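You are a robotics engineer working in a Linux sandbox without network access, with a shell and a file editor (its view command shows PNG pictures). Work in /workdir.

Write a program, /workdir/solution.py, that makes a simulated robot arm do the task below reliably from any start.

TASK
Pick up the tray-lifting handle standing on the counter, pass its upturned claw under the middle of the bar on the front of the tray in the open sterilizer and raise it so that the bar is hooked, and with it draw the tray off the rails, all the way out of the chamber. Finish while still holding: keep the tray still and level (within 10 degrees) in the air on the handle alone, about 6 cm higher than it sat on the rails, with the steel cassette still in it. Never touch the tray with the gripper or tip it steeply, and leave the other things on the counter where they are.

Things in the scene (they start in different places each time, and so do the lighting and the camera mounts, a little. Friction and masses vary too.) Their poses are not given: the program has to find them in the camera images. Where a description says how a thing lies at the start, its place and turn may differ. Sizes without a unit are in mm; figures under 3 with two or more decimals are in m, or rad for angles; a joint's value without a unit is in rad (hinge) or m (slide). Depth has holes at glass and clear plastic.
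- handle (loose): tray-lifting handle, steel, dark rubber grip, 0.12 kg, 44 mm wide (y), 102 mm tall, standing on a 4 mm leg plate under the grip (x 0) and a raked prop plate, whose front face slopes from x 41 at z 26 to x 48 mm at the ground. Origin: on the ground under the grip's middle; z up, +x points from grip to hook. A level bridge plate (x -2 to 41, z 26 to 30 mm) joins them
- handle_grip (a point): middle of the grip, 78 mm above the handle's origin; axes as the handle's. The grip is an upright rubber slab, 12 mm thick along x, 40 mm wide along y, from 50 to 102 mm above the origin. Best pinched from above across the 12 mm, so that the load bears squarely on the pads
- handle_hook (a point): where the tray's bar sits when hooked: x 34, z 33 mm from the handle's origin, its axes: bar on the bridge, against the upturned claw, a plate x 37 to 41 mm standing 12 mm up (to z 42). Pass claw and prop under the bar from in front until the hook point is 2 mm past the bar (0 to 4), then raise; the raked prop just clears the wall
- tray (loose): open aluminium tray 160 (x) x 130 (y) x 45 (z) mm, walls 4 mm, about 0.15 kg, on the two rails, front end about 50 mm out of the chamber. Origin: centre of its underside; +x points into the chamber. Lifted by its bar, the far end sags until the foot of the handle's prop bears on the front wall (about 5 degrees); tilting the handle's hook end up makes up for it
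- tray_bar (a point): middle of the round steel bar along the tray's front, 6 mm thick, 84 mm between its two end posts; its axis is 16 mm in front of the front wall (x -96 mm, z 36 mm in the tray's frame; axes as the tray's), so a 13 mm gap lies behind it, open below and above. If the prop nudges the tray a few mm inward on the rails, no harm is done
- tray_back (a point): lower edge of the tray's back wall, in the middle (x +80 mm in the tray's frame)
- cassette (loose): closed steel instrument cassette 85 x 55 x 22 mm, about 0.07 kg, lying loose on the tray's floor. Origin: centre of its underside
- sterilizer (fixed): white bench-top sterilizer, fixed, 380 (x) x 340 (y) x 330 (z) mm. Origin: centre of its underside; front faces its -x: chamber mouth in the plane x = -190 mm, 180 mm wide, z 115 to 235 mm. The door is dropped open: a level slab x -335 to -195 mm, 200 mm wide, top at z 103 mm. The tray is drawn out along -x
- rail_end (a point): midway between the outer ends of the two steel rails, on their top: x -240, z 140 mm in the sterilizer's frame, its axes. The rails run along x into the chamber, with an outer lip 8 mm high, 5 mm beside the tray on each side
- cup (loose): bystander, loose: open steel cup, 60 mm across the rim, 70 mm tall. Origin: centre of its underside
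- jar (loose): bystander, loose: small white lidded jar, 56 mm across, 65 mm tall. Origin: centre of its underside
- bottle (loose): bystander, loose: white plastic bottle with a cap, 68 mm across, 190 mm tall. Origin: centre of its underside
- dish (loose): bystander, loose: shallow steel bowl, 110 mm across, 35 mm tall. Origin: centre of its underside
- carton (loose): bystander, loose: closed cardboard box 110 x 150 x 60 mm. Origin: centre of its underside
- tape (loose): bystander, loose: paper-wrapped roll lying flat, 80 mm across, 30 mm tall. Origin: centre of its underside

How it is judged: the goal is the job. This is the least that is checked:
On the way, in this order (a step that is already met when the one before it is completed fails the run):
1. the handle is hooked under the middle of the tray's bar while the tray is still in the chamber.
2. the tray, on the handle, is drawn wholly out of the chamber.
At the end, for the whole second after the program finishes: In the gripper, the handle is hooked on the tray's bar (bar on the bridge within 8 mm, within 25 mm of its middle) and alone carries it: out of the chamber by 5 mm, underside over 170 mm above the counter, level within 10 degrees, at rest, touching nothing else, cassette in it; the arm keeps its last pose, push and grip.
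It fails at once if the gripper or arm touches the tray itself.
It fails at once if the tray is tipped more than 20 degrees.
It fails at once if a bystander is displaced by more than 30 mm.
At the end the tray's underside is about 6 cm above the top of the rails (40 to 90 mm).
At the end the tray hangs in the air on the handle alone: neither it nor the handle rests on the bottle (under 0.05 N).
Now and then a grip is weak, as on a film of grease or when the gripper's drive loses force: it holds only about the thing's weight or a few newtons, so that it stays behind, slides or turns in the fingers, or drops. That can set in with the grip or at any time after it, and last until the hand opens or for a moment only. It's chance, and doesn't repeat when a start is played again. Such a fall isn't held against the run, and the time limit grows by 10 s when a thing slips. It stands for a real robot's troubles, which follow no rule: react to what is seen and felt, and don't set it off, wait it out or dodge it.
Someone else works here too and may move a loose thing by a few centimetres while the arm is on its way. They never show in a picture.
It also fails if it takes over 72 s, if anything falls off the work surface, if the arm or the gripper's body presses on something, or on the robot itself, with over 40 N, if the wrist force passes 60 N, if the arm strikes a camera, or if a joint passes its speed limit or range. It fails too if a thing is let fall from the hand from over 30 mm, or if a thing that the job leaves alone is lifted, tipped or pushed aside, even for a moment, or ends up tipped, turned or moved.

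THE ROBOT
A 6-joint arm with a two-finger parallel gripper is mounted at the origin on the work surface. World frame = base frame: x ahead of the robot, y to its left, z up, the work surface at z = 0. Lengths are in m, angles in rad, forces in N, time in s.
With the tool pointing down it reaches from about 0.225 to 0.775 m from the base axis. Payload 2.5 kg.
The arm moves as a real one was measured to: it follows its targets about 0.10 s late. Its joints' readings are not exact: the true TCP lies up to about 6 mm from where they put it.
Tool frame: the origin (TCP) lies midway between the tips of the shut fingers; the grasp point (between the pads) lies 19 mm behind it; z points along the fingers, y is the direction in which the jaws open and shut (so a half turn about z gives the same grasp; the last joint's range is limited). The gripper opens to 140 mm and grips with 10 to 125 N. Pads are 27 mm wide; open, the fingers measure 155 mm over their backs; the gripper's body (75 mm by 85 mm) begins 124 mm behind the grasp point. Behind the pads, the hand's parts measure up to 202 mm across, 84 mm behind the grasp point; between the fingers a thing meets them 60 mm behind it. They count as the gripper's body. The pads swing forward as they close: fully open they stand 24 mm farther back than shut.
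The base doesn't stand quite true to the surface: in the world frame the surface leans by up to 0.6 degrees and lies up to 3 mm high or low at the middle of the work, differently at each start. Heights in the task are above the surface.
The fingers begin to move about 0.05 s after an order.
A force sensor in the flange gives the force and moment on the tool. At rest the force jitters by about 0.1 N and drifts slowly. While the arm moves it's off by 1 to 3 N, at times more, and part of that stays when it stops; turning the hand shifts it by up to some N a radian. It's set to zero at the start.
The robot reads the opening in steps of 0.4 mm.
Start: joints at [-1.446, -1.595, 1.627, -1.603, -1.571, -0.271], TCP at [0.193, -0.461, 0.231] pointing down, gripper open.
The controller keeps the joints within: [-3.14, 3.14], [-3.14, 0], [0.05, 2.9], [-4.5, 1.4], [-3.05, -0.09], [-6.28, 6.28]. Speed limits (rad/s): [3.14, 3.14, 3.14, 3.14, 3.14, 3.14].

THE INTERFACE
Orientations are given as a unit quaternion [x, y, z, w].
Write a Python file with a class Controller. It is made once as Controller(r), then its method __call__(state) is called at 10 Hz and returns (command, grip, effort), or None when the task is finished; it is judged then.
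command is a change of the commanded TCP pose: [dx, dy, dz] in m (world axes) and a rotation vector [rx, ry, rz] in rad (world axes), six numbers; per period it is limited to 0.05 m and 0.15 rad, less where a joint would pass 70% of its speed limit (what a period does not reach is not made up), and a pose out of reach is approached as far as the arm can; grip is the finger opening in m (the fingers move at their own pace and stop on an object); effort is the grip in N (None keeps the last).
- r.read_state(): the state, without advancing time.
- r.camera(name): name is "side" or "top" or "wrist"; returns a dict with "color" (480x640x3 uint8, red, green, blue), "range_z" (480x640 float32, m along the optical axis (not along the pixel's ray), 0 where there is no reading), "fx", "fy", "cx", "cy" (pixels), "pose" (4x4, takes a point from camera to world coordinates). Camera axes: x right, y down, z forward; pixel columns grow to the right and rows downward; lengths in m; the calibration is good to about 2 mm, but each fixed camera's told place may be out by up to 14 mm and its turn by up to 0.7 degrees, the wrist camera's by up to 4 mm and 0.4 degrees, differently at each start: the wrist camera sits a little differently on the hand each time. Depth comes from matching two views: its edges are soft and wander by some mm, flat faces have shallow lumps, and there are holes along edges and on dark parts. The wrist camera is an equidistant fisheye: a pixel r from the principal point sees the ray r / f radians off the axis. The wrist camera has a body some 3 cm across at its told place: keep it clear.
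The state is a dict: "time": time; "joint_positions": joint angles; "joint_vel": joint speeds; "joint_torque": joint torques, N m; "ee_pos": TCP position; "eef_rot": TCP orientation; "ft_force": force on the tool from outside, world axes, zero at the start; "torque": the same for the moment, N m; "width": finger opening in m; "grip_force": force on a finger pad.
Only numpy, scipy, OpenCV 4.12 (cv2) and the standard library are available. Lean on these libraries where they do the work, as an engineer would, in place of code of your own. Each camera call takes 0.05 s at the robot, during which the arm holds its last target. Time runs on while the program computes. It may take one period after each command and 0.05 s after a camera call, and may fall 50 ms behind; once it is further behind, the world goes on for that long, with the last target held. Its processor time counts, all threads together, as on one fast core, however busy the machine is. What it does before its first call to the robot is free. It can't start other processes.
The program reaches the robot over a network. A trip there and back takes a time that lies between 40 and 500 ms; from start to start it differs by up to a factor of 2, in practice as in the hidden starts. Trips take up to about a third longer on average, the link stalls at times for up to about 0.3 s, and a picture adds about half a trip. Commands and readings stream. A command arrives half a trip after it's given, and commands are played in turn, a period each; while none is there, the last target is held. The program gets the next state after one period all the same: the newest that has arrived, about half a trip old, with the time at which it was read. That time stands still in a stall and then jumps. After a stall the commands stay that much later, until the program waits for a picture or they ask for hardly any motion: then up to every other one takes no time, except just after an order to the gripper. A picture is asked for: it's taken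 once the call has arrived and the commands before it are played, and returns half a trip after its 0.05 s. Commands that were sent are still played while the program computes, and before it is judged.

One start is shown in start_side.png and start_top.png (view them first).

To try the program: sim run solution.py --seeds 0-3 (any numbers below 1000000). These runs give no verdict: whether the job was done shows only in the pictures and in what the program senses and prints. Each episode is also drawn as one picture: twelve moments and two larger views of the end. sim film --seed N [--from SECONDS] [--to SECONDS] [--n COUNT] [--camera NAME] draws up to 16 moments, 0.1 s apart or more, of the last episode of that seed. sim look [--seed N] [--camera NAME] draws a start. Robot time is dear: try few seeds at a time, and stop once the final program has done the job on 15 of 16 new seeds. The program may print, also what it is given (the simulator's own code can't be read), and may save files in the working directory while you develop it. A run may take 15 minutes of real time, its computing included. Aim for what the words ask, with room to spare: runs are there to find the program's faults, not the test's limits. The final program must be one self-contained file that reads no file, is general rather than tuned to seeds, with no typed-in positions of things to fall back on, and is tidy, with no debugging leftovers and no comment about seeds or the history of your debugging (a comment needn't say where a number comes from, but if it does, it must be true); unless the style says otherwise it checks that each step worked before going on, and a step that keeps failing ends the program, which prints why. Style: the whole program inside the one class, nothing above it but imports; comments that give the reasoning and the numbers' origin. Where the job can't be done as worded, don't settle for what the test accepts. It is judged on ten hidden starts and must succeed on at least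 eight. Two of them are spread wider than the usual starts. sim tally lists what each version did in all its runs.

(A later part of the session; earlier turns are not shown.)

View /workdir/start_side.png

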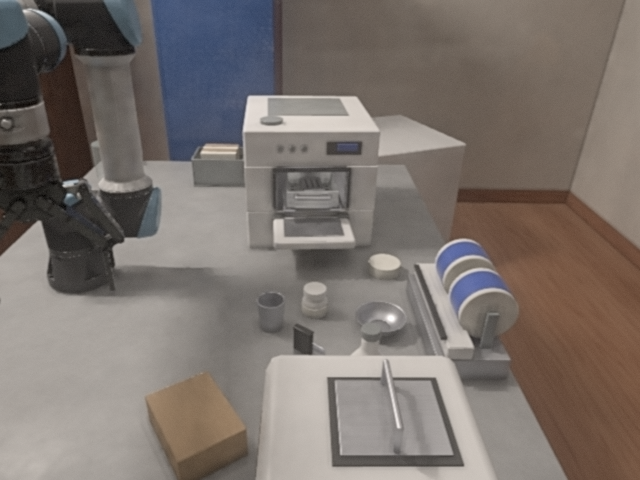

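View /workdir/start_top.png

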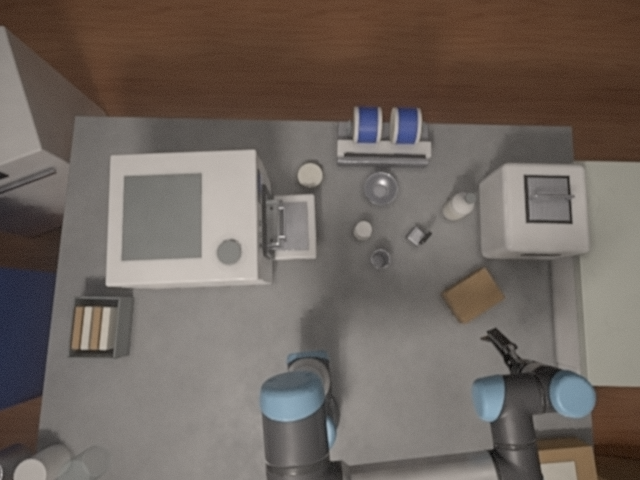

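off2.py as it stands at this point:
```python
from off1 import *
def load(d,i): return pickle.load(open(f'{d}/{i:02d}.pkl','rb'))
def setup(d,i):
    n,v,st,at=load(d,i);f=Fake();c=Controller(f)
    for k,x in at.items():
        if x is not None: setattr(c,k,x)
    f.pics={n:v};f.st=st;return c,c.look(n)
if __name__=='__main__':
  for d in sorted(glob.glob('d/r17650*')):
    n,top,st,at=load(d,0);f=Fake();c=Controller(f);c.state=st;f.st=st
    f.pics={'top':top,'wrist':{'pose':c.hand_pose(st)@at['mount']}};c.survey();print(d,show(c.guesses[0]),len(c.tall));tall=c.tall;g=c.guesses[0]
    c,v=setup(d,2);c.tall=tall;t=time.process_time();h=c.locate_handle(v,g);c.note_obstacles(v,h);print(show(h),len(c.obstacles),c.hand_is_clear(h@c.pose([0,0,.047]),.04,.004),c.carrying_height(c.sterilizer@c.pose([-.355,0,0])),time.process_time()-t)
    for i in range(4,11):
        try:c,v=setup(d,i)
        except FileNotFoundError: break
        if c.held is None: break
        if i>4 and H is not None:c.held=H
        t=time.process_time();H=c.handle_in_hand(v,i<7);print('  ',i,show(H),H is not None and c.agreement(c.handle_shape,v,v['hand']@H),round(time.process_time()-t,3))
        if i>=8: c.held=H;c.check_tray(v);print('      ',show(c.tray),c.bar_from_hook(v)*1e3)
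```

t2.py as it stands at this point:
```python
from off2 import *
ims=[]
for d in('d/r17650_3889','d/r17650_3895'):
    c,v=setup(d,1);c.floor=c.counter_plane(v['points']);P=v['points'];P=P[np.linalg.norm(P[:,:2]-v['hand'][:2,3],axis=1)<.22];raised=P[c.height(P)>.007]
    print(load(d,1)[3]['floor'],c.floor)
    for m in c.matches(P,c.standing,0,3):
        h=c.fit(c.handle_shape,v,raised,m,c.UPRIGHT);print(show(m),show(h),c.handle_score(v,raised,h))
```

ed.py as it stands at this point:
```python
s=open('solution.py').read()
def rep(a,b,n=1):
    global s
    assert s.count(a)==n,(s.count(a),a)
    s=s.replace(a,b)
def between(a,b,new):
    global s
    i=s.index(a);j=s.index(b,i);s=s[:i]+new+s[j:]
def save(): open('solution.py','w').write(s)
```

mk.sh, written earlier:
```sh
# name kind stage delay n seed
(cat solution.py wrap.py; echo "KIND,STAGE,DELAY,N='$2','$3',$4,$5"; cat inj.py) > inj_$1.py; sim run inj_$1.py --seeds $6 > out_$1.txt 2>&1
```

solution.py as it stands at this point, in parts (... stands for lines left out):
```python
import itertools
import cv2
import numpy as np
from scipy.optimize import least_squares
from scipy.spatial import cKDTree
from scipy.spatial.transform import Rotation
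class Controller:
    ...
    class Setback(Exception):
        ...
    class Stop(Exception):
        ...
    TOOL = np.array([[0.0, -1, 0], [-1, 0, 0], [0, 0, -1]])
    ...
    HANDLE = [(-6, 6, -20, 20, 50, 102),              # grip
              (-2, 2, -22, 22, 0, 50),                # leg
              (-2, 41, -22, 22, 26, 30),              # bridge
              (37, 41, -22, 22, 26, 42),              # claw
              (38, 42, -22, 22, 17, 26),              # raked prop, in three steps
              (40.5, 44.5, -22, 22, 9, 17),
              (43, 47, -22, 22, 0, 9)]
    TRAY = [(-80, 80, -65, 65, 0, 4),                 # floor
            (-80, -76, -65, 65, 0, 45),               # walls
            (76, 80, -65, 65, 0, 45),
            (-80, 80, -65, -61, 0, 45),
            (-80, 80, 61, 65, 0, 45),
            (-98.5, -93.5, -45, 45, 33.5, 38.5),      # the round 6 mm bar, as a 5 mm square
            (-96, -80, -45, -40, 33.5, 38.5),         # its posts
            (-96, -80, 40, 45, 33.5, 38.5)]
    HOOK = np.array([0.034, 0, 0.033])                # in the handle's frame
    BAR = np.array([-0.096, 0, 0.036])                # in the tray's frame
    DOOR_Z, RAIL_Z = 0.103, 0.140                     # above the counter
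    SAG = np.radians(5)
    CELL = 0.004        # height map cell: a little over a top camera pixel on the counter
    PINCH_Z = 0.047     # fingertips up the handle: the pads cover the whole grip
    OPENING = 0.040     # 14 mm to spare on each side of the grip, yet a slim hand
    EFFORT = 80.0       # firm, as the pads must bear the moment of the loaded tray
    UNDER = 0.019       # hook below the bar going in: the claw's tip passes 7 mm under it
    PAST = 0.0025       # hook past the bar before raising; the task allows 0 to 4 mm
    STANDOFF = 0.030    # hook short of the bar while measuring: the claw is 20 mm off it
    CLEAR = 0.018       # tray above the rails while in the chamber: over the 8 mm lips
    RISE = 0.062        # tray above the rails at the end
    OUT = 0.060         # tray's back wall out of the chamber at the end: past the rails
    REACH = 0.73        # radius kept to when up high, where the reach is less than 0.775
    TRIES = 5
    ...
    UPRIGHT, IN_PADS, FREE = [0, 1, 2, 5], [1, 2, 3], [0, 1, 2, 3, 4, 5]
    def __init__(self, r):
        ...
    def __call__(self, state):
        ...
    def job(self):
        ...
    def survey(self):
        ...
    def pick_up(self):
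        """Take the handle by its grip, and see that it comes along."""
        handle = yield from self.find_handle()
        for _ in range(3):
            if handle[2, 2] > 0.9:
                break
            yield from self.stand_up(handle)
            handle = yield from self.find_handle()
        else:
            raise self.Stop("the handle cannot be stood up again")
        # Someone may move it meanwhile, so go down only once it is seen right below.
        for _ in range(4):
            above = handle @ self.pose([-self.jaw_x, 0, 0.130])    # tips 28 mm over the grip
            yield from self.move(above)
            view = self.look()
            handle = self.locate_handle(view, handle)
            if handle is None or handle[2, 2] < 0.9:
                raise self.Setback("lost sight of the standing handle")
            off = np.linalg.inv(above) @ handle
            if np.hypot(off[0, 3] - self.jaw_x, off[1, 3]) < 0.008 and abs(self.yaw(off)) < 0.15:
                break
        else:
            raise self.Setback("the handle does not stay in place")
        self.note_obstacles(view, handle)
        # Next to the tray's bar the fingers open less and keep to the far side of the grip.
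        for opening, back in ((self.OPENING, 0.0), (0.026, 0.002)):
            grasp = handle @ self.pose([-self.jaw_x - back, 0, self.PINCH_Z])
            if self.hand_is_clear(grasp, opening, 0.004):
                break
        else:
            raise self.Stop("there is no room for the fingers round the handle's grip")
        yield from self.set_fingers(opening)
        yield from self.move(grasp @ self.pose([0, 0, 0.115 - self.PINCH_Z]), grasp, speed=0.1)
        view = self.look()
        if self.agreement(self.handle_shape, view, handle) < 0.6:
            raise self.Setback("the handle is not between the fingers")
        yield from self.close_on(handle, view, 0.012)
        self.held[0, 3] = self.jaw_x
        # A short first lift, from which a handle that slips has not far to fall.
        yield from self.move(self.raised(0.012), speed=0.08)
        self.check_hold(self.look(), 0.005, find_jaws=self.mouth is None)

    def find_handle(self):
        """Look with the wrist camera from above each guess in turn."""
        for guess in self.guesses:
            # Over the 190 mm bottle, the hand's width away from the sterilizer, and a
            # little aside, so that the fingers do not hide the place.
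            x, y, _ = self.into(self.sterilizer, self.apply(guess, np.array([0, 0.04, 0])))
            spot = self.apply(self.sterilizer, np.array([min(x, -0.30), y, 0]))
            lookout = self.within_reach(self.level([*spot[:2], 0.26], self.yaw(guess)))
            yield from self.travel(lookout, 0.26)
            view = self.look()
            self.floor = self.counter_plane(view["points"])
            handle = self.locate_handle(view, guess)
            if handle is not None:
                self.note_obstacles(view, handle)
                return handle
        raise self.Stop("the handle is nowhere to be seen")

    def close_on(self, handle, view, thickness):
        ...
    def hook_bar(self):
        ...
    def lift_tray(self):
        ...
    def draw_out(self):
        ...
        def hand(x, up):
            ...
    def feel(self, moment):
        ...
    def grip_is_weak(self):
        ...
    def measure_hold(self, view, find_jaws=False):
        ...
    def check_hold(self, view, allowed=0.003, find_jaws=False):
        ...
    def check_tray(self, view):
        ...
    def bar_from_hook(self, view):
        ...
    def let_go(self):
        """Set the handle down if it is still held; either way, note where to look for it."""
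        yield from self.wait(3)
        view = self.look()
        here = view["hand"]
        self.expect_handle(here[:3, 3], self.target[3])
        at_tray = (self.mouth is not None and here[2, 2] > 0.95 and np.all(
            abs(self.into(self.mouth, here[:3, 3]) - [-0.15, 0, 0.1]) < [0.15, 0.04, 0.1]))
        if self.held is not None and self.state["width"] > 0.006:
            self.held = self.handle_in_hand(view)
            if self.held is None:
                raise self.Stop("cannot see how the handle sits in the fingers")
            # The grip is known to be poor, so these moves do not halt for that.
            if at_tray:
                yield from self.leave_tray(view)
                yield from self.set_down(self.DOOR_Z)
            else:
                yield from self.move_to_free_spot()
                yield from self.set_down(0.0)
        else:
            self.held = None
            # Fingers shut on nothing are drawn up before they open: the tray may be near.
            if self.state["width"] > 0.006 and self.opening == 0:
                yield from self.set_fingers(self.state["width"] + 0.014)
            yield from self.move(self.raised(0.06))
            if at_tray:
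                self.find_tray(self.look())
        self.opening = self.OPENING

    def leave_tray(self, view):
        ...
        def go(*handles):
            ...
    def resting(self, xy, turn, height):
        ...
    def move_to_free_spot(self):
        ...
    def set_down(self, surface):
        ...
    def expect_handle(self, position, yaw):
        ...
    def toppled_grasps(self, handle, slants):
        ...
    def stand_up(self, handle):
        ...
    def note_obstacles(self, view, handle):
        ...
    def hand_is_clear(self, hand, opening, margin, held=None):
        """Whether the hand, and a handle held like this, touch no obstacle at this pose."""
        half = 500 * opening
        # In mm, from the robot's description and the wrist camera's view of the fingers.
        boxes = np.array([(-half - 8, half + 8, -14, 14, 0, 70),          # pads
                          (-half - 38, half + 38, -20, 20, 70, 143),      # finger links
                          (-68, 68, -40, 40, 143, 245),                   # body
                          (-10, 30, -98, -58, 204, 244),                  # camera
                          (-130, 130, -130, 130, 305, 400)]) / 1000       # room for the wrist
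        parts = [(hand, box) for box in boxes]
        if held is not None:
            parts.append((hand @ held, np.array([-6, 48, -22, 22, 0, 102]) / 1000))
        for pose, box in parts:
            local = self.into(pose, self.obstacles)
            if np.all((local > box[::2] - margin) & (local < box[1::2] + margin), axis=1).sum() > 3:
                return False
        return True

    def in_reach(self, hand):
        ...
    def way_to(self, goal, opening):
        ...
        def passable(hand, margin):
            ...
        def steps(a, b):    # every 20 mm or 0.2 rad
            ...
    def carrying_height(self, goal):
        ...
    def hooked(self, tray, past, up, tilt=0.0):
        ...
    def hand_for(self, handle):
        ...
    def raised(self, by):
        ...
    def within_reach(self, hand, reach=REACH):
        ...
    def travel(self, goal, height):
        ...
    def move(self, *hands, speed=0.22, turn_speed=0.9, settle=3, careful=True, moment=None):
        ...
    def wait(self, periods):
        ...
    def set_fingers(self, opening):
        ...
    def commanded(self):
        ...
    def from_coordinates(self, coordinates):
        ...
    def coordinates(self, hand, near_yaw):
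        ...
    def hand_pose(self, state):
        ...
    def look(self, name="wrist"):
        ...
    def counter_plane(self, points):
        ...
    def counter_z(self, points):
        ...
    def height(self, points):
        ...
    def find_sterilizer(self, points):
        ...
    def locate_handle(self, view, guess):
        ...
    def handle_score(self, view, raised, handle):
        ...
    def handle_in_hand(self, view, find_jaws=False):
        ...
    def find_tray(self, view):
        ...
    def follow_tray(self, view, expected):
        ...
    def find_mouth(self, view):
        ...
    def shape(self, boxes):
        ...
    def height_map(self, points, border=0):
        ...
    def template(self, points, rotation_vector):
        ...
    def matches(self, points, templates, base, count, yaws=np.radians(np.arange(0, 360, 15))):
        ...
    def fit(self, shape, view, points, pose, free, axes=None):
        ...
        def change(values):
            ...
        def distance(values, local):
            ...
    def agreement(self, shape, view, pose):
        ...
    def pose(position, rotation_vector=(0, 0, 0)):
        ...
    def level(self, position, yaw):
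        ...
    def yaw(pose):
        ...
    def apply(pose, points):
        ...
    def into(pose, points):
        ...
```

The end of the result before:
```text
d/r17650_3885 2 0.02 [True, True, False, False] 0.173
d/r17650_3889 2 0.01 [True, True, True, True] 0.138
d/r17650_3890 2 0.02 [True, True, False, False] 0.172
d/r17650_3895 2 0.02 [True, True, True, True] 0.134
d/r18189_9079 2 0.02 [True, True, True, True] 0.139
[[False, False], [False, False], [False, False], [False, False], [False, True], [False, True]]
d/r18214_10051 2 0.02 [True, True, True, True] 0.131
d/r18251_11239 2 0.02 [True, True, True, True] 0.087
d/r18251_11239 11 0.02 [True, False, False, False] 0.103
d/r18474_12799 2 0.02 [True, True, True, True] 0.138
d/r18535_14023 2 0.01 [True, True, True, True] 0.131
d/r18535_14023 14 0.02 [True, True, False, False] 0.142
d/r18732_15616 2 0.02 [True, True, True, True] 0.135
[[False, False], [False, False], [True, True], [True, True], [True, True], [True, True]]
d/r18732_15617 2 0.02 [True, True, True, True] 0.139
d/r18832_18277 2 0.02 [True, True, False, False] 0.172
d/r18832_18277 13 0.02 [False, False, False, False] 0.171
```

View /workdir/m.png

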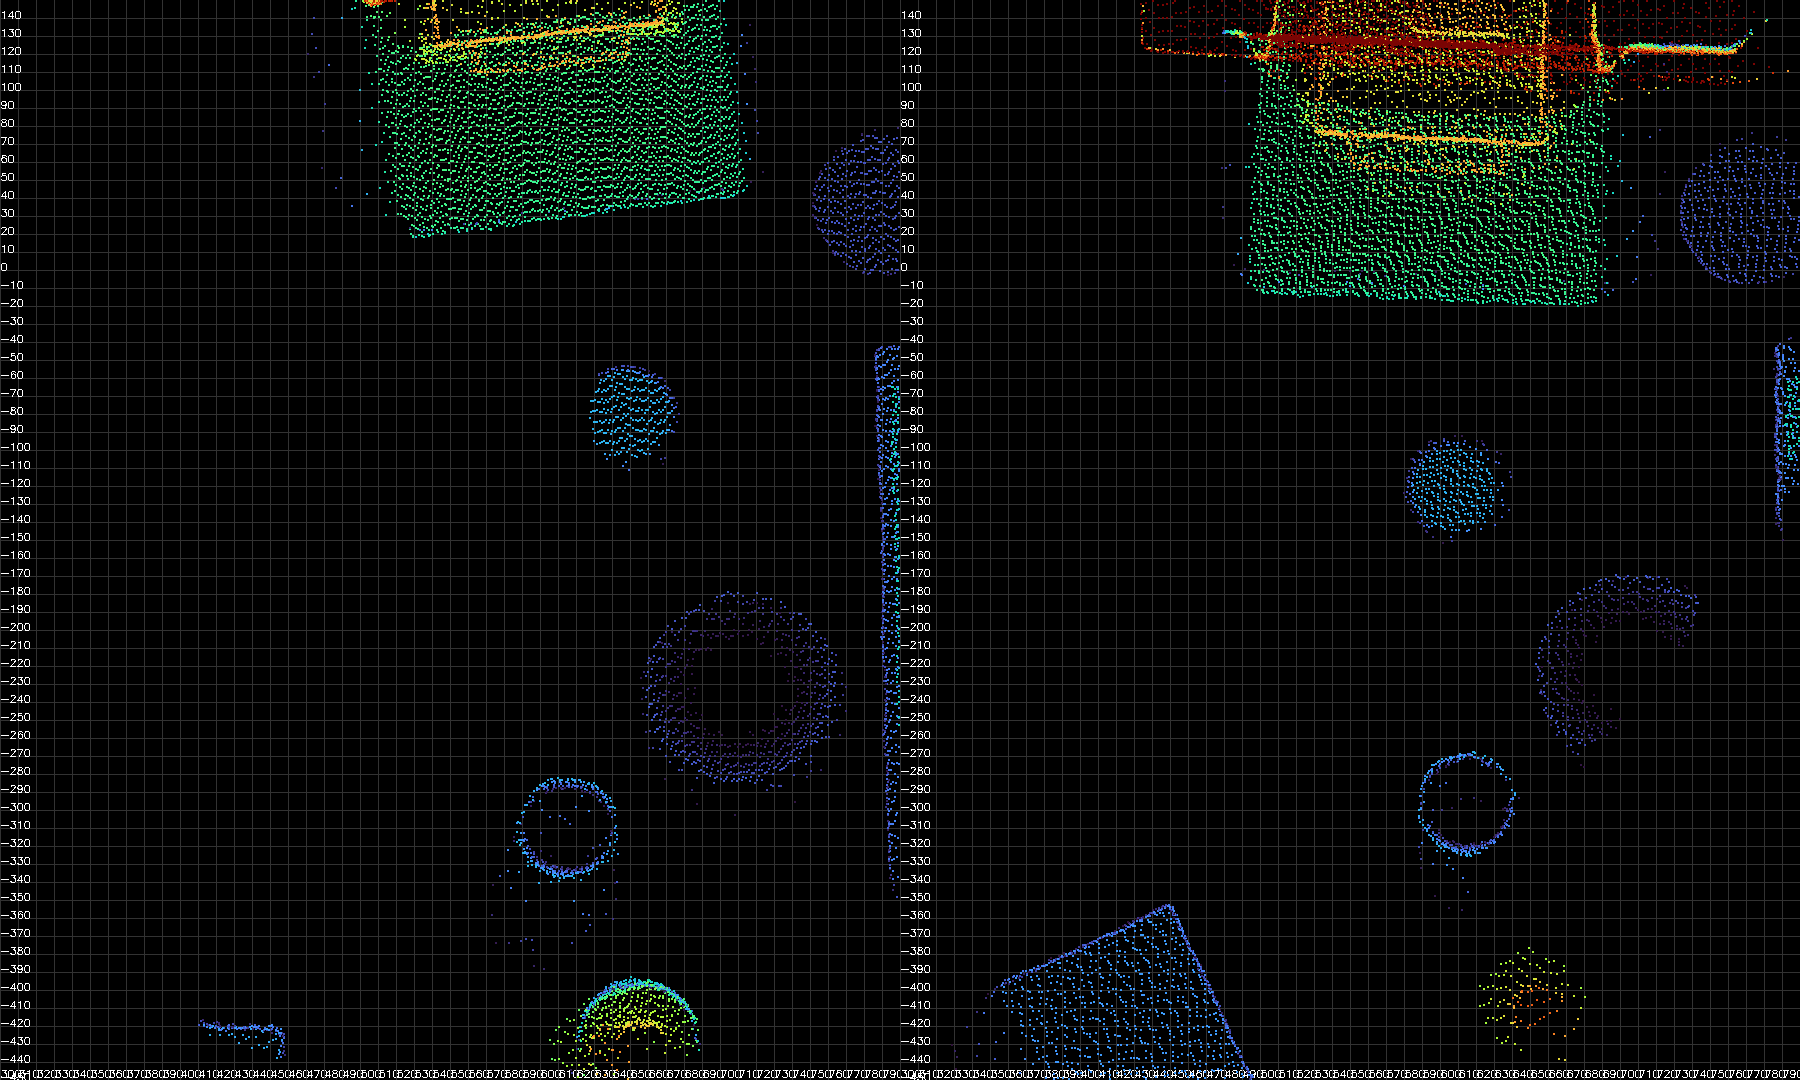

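```bash
cd /workdir; cat > t2.py <<'E'
from off2 import *
ims=[]
for d,i in (('d/r18832_18277',13),('d/r17650_3890',2)):
  n,top,st,at=load(d,0);f=Fake();c=Controller(f);c.state=st;f.st=st
  f.pics={'top':top,'wrist':{'pose':c.hand_pose(st)@at['mount']}};c.survey();tall=c.tall
  c,v=setup(d,i);c.handled=True;c.tall=tall;c.floor=c.counter_plane(v['points']);h=c.locate_handle(v,v['hand']);c.note_obstacles(v,h)
  L=c.into(h@c.pose([0,0,.047]),c.obstacles)
  ims.append(np.hstack([scat(L[L[:,2]>-.01],0,1,(-100,150),(-110,110),2,(0,300),3),scat(L[abs(L[:,1])<.03],0,2,(-100,150),(-60,160),1,(-30,30),3)]))
cv2.imwrite('m.png',np.vstack(ims))
E
python3 t2.py
```

View /workdir/m.png

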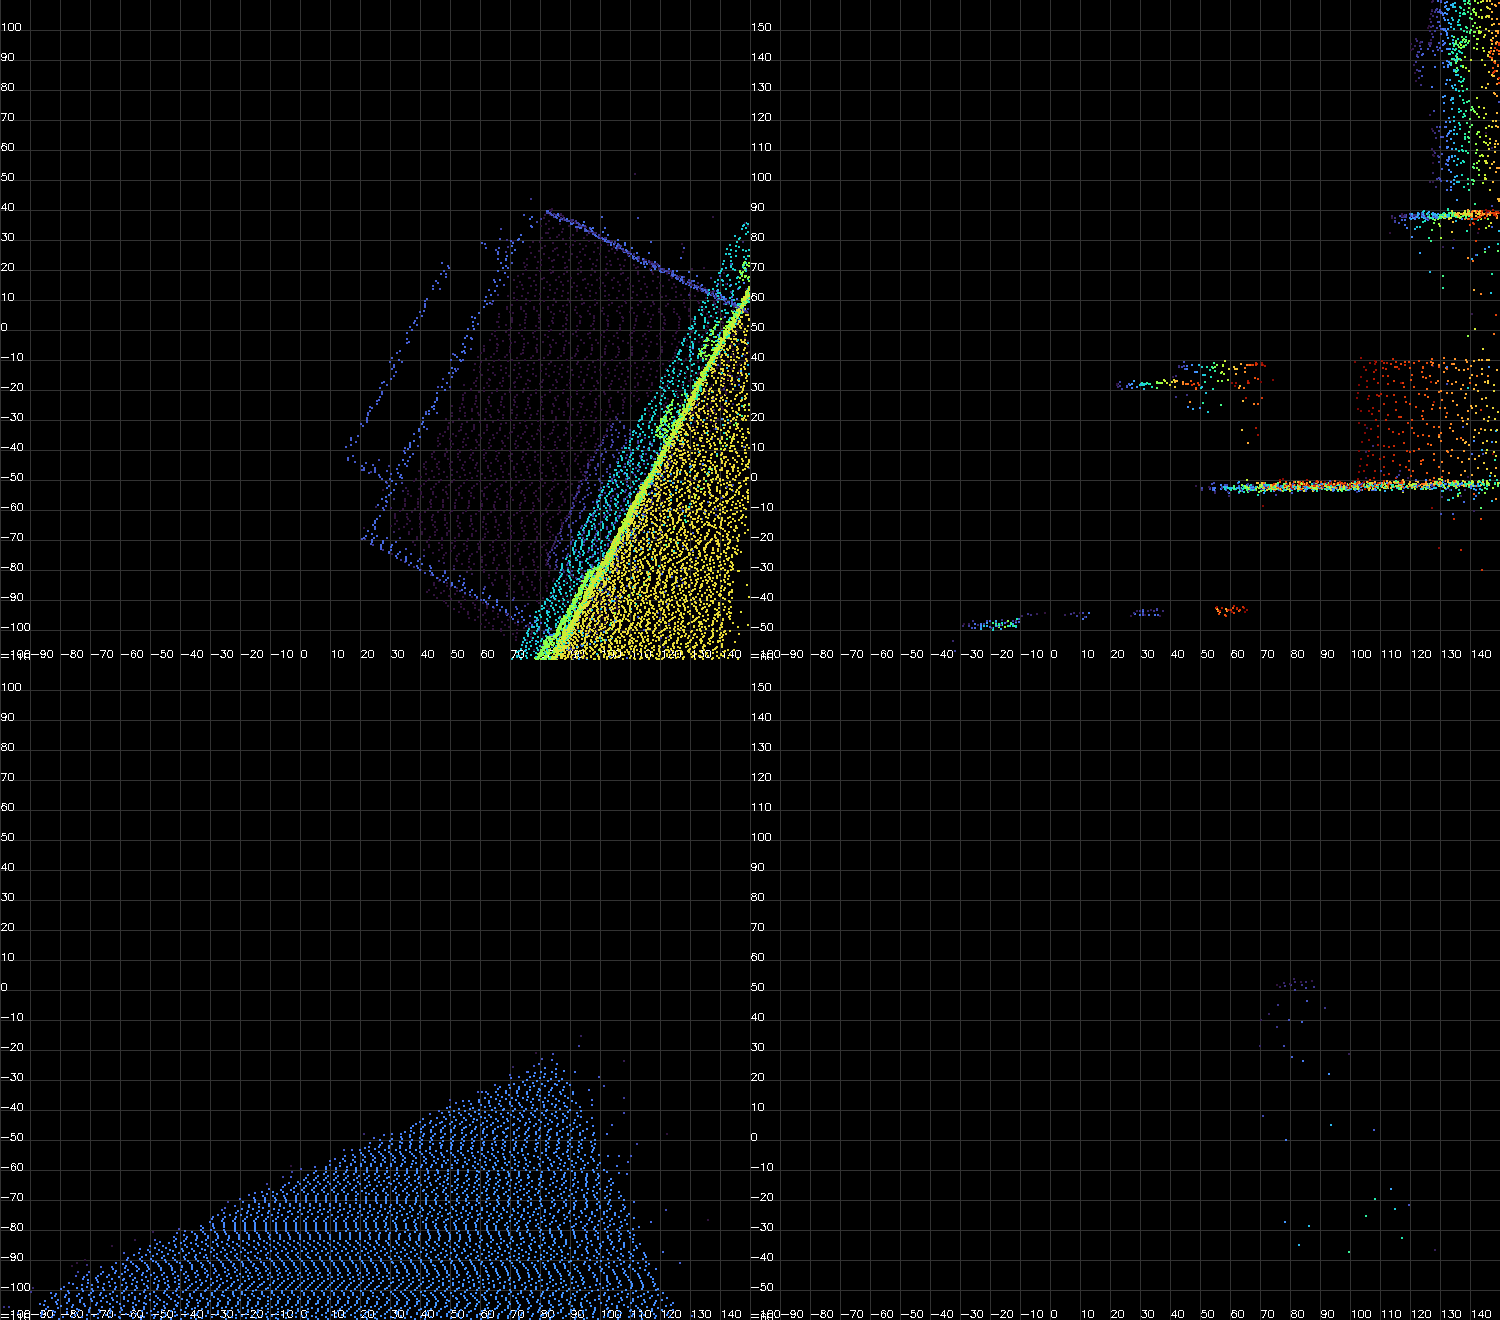

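```bash
cd /workdir; python3 - <<'E'
from ed import *
between("        self.note_obstacles(view, handle)\n        # Next to","        view = self.look()\n        if self.agreement(self.handle_shape, view, handle) < 0.6",'''        self.note_obstacles(view, handle)
        grasp, opening = self.standing_grasp(handle)
        yield from self.set_fingers(opening)
        yield from self.move(grasp @ self.pose([0, 0, 0.068]), grasp, speed=0.1)
''')
rep('''    def find_handle(self):''','''    def standing_grasp(self, handle):
        """Hand pose and opening. Where it is tight, as next to the tray's bar, the fingers
        open less and keep off the hook's side; failing that, the hand leans sideways."""
        for opening, back, lean, margin in ((self.OPENING, 0, 0, 0.010), (0.026, 0, 0, 0.008),
                                            (0.026, 0.003, 0, 0.003), (0.026, 0, 0.3, 0.003),
                                            (0.026, 0, -0.3, 0.003)):
            grasp = (handle @ self.pose([-back, 0, 0.078], [lean, 0, 0])
                     @ self.pose([0, 0, self.PINCH_Z - 0.078]))
            if self.hand_is_clear(grasp, opening, margin):
                return grasp @ self.pose([-self.jaw_x, 0, 0]), opening
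        raise self.Stop("there is no room for the fingers round the handle's grip")

    def find_handle(self):''')
rep('''        parts = [(hand, box) for box in boxes]
''','''        # With the hand upright, the wrist is higher than anything on the counter.
        parts = [(hand, box) for box in (boxes if hand[2, 2] < 0.9 else boxes[:-1])]
''')
rep("here[2, 2] > 0.95 and","here[2, 2] > 0.9 and")
rep("[0.15, 0.04, 0.1]","[0.15, 0.05, 0.1]")
save()
E
sh mk.sh a drop hook 1.6 4 3; cut -c1-150 out_a.txt; cat solution.py wrap.py > dev.py; sim run dev.py --seeds 10-15 > o.txt; grep -E "^seed|peaks|Setback|Halted|Done|Stopped|Error|/workdir/d" o.txt
```

```text
seed 3: ran (28.12 s, 2.82 s of it while the program computed)
  peaks (forces smoothed over 0.04 s; joint_speed as a share of its limit): {'wrist_N': 3.31, 'joint_speed': 0.37}; upsets: ['handle was moved 25 mm a
  printed:
    /workdir/d/r19027_20366
    #0 0.2 survey w139.9 g0 F[-0.22  0.08  0.07] M[ 0. -0. -0.]
    #1 2.8 find_handle w40.1 g0 F[ 0.02 -1.53 -0.51] M[-0.03  0.01 -0.  ]
         handle [ 389.1 -144.2   -6.2] [-13.1   0.    0. ] 0.99
    #2 4.3 pick_up w40.1 g0 F[ 0.61 -0.79  0.24] M[-0.02 -0.01  0.03]
         handle [ 388.7 -144.6   -6.2] [-14.6   0.    0. ] 1.0
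    #3 5.9 pick_up w40.1 g0 F[ 0.82 -0.93  0.04] M[-0.01  0.01  0.  ]
    Setback at 6.7 s: the grip has lost its force
    #4 7.1 let_go w11.7 g9 F[ 0.29 -1.14 -1.56] M[-0.03 -0.02  0.02]
         held [  0.    1.  -58.8] [-0.  0.  1.] 1.0
    #5 8.2 set_down w11.7 g9 F[ 0.43 -1.28 -1.59] M[ 0.01 -0.   -0.  ]
         held [  0.    1.8 -70.9] [-0.   0.   1.8] 1.0
    #6 11.5 find_handle w40.1 g0 F[ 0.34 -1.48 -0.48] M[-0.02  0.    0.01]
         handle [ 391.2 -141.4   -6.5] [-12.2   0.    0. ] 0.99
    #7 12.9 pick_up w40.1 g0 F[ 0.26 -0.92  0.  ] M[-0.01  0.   -0.  ]
         handle [ 390.3 -142.2   -6.2] [-13.6   0.    0. ] 1.0
    #8 14.6 pick_up w40.1 g0 F[ 0.24 -1.18 -0.14] M[-0.02  0.01  0.  ]
    #9 15.8 pick_up w10.6 g78 F[ 0.9  -0.9  -1.83] M[0.   0.   0.01]
         held [  0.3   0.2 -47. ] [0.  0.  0.8] 1.0
    INJECT 17.425
    Setback at 17.8 s: the grip has lost its force
    #10 18.3 let_go w0.0 g0 F[-0.9  -0.28 -0.12] M[0.   0.04 0.  ]
    #11 20.0 find_handle w40.1 g0 F[-0.19  0.2  -0.09] M[ 0.01  0.02 -0.  ]
         handle None None
    #12 22.0 find_handle w40.1 g0 F[-0.26  0.25 -0.  ] M[-0.01  0.02 -0.  ]
         handle None None
    #13 24.3 find_handle w40.1 g0 F[-0.93  0.89 -0.43] M[0.01 0.02 0.  ]
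         handle None None
    #14 26.2 find_handle w40.1 g0 F[-0.93  0.21 -0.47] M[ 0.01  0.02 -0.  ]
         handle None None
    Stopped: the handle is nowhere to be seen
seed 3 drawn, picture: /workdir/pics/film_17_3.png
1 run
seed 10: ran (23.5 s, 0.95 s of it while the program computed)
  peaks (forces smoothed over 0.04 s; joint_speed as a share of its limit): {'wrist_N': 4.03, 'joint_speed': 0.6}
    /workdir/d/r19074_21560
    Done: tray 60 mm out of the chamber, 61 mm above the rails, 0.2 degrees off level
seed 11: ran (19.37 s, 0.9 s of it while the program computed)
  peaks (forces smoothed over 0.04 s; joint_speed as a share of its limit): {'wrist_N': 3.8, 'joint_speed': 0.34}
    /workdir/d/r19074_21559
    Done: tray 60 mm out of the chamber, 62 mm above the rails, 0.2 degrees off level
seed 12: ran (19.37 s, 0.83 s of it while the program computed)
  peaks (forces smoothed over 0.04 s; joint_speed as a share of its limit): {'wrist_N': 3.86, 'joint_speed': 0.24}
    /workdir/d/r19074_21562
    Done: tray 61 mm out of the chamber, 62 mm above the rails, 0.2 degrees off level
seed 13: ran (22.54 s, 0.93 s of it while the program computed)
  peaks (forces smoothed over 0.04 s; joint_speed as a share of its limit): {'wrist_N': 3.93, 'joint_speed': 0.49}; upsets: ['handle was moved 32 mm at 3.7 s']
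    /workdir/d/r19074_21561
    Done: tray 61 mm out of the chamber, 62 mm above the rails, 0.8 degrees off level
seed 14: ran (18.95 s, 0.87 s of it while the program computed)
  peaks (forces smoothed over 0.04 s; joint_speed as a share of its limit): {'wrist_N': 3.54, 'joint_speed': 0.22}
    /workdir/d/r19104_23406
    Done: tray 60 mm out of the chamber, 62 mm above the rails, 0.1 degrees off level
seed 15: ran (22.23 s, 0.82 s of it while the program computed)
  peaks (forces smoothed over 0.04 s; joint_speed as a share of its limit): {'wrist_N': 4.07, 'joint_speed': 0.44}
    /workdir/d/r19104_23409
    Done: tray 60 mm out of the chamber, 61 mm above the rails, 0.4 degrees off level
seed 10 drawn, picture: /workdir/pics/film_23_10.png
seed 11 drawn, picture: /workdir/pics/film_23_11.png
seed 12 drawn, picture: /workdir/pics/film_23_12.png
seed 13 drawn, picture: /workdir/pics/film_23_13.png
seed 14 drawn, picture: /workdir/pics/film_23_14.png
seed 15 drawn, picture: /workdir/pics/film_23_15.png
```

View /workdir/pics/film_17_3.png

```bash
cd /workdir; python3 - <<'E'
from off2 import *
cv2.imwrite('m.png',np.hstack([load('d/r19027_20366',i)[1]['color'][...,::-1] for i in (11,12,13)]))
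E
```

View /workdir/m.png

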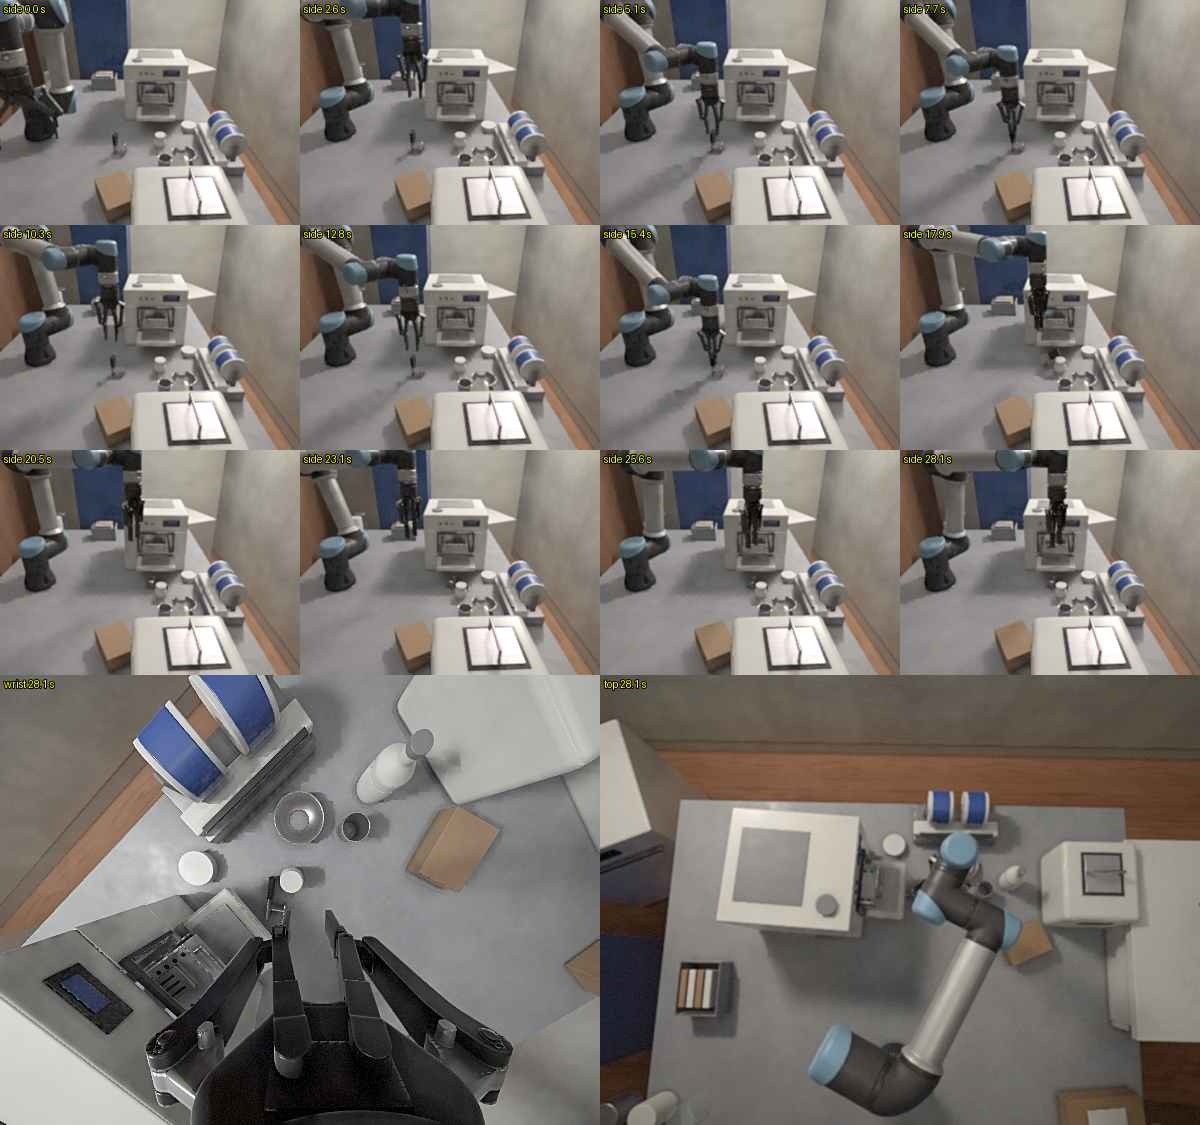

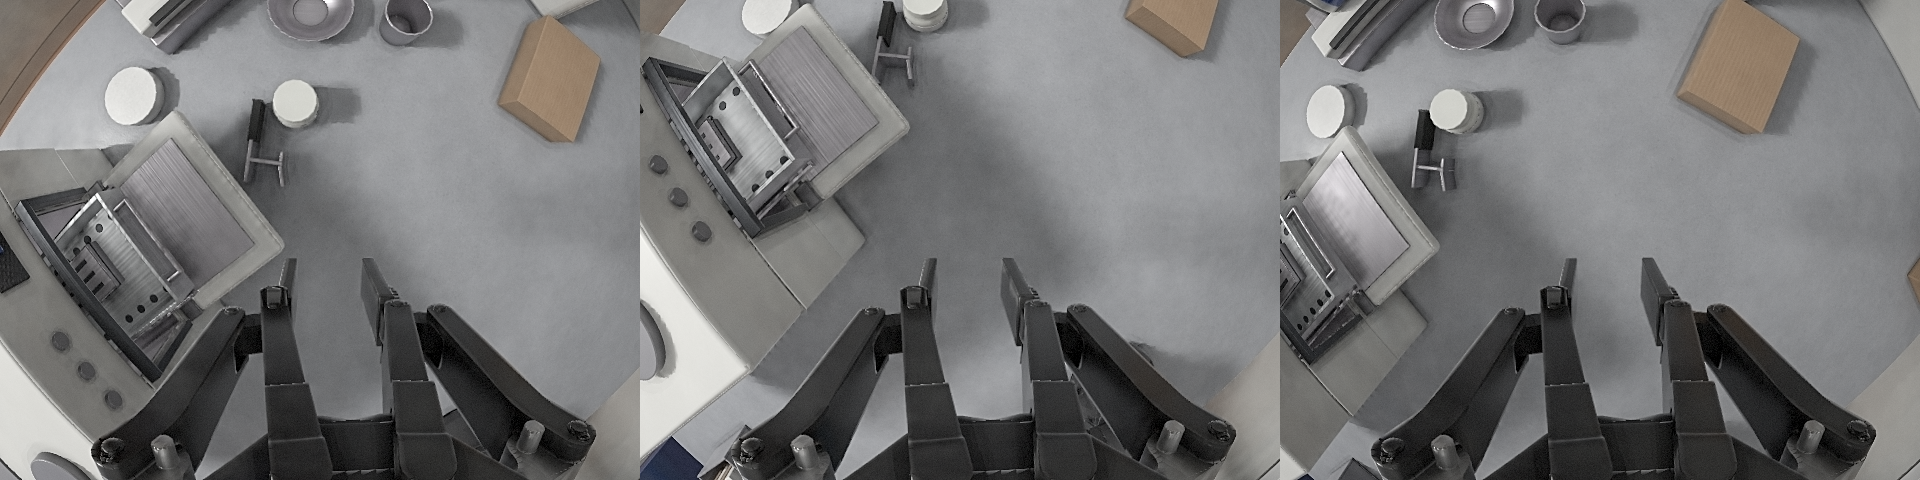

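```bash
cd /workdir; cat > t2.py <<'E'
from off2 import *
for d,i in (('d/r19027_20366',11),('d/r19027_20366',13),('d/r19027_20366',14),('d/r18732_15616',6)):
    c,v=setup(d,i);c.floor=c.counter_plane(v['points']);P=v['points'];g=load(d,i)[3]['guesses'][max(0,i-11)];P=P[np.linalg.norm(P[:,:2]-g[:2,3],axis=1)<.22];raised=P[c.height(P)>.007]
    print(i,show(g))
    for m in c.matches(P,c.toppled,0,6):
        h=c.fit(c.handle_shape,v,raised,m,c.FREE);print('  ',show(m),show(h),np.round([c.handle_score(v,raised,h)]+[c.agreement(p,v,h) for p in c.handle_parts],2))
    if i==11: cv2.imwrite('m.png',scat(raised,0,1,(480,700),(-180,20),2,(0,70),5))
E
python3 t2.py
```

View /workdir/m.png

```text
11 [518.9 -86.3 203.6] [50.6  0.   0. ]
   [ 685.4 -128.1   17. ] [-135.    0.   90.] [ 679.7 -125.7   11.8] [-136.9   -1.4   86.8] [0.   0.95 0.  ]
   [580.5 -20.2  17.5] [45.  0. 90.] [577.2 -15.4  19.7] [42.9  0.3 92.9] [0.47 0.97 0.47]
   [633.6 -30.4  17.4] [-75.   0.  90.] [632.  -26.7  16.9] [-70.9   4.9  88.8] [0.12 0.12 0.37]
   [676.7 -96.   17.2] [-120.    0.   90.] [ 666.1 -105.    10.2] [-133.5    1.2   84.4] [0.5  0.77 0.5 ]
   [612.9 -15.7  17.3] [-45.   0.  90.] [620.5 -19.2  16.8] [-55.6   3.8  88.8] [0.14 0.14 0.52]
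   [584.9 -80.2  17.3] [90.  0. 90.] [581.1 -80.3  21.2] [88.9  3.4 96.1] [0.19 0.21 0.19]
13 [ 423.7 -202.2  203.6] [50.6  0.   0. ]
   [ 361.9 -395.9   37.1] [15. 80. -0.] [ 366.1 -415.3   49.5] [-152.7   87.  -179.5] [0.95 1.   1.  ]
   [ 466.7 -361.9   36.6] [-150.   80.   -0.] [ 463.3 -370.4   50.7] [  42.5   85.6 -160.6] [0.85 1.   0.85]
   [ 471.9 -396.2   36.7] [180.  80.   0.] [ 481.2 -393.7   50.3] [  20.7   86.1 -161.5] [0.65 0.97 0.65]
   [ 419.6 -347.4   36.7] [-60.  80.   0.] [ 415.4 -340.4   52.6] [104.4  83.8 165.8] [0.41 1.   0.41]
   [ 375.  -372.6   37. ] [-15.  80.   0.] [ 375.4 -381.2   50.4] [159.9  85.9 169.2] [0.69 0.89 0.69]
   [ 476.8 -419.8   36.7] [165.  80.   0.] [ 471.4 -404.5   49.9] [   6.7   86.4 -167.8] [0.88 0.88 0.93]
14 [ 611.6 -162.4  203.6] [50.6  0.   0. ]
   [ 678.1 -124.2   18.3] [-135.    0.   90.] [ 675.  -126.7   13.3] [-138.6   -2.8   86.8] [0.03 0.87 0.03]
   [581.3 -28.3  18.7] [45.  0. 90.] [576.5 -17.4  20. ] [42.6  2.2 92.1] [0.35 1.   0.35]
   [669.5 -92.1  18.5] [-120.    0.   90.] [669.5 -99.8  13.9] [-126.1    3.3   86.4] [0.28 0.74 0.28]
   [650.3 -30.5  18.7] [-75.   0.  90.] [645.2 -37.4  15.1] [-78.5   2.3  86.1] [0.23 0.23 0.3 ]
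   [613.6 -15.9  18.6] [-45.   0.  90.] [619.7 -22.4  17.1] [-55.7   2.9  87.6] [0.16 0.16 0.54]
   [563.2  -5.3  18.8] [-135.    0.  -90.] [570.3  -9.8  23. ] [-137.6   -2.8  -93.8] [0.1  0.82 0.1 ]
6 [518.3 -87.2 204.1] [50.5  0.   0. ]
   [ 490.6 -132.4   15.5] [15.  0. 90.] [ 493.  -131.5   17.3] [11.7 -1.  92.5] [0.97 0.97 0.97]
   [ 522.1 -249.7   15.3] [-165.    0.   90.] [ 522.8 -246.4    8. ] [-162.7    1.3   83.4] [0.28 0.55 0.28]
   [ 470.2 -143.3   15.4] [30.  0. 90.] [ 493.2 -131.5   17.2] [11.7 -0.7 92.5] [0.97 0.97 1.  ]
   [ 459.9 -165.1   15.3] [45.  0. 90.] [ 459.  -166.9   17. ] [48.6 -0.2 92.7] [0.2 0.4 0.2]
   [ 540.1 -160.9   16. ] [-120.    0.   90.] [ 539.8 -159.8   16. ] [-114.9    4.    89.6] [0.04 0.04 0.34]
   [ 548.8 -197.    15.7] [-135.    0.   90.] [ 548.9 -192.8   12.6] [-132.7    2.6   85.5] [0.2  0.2  0.31]
```

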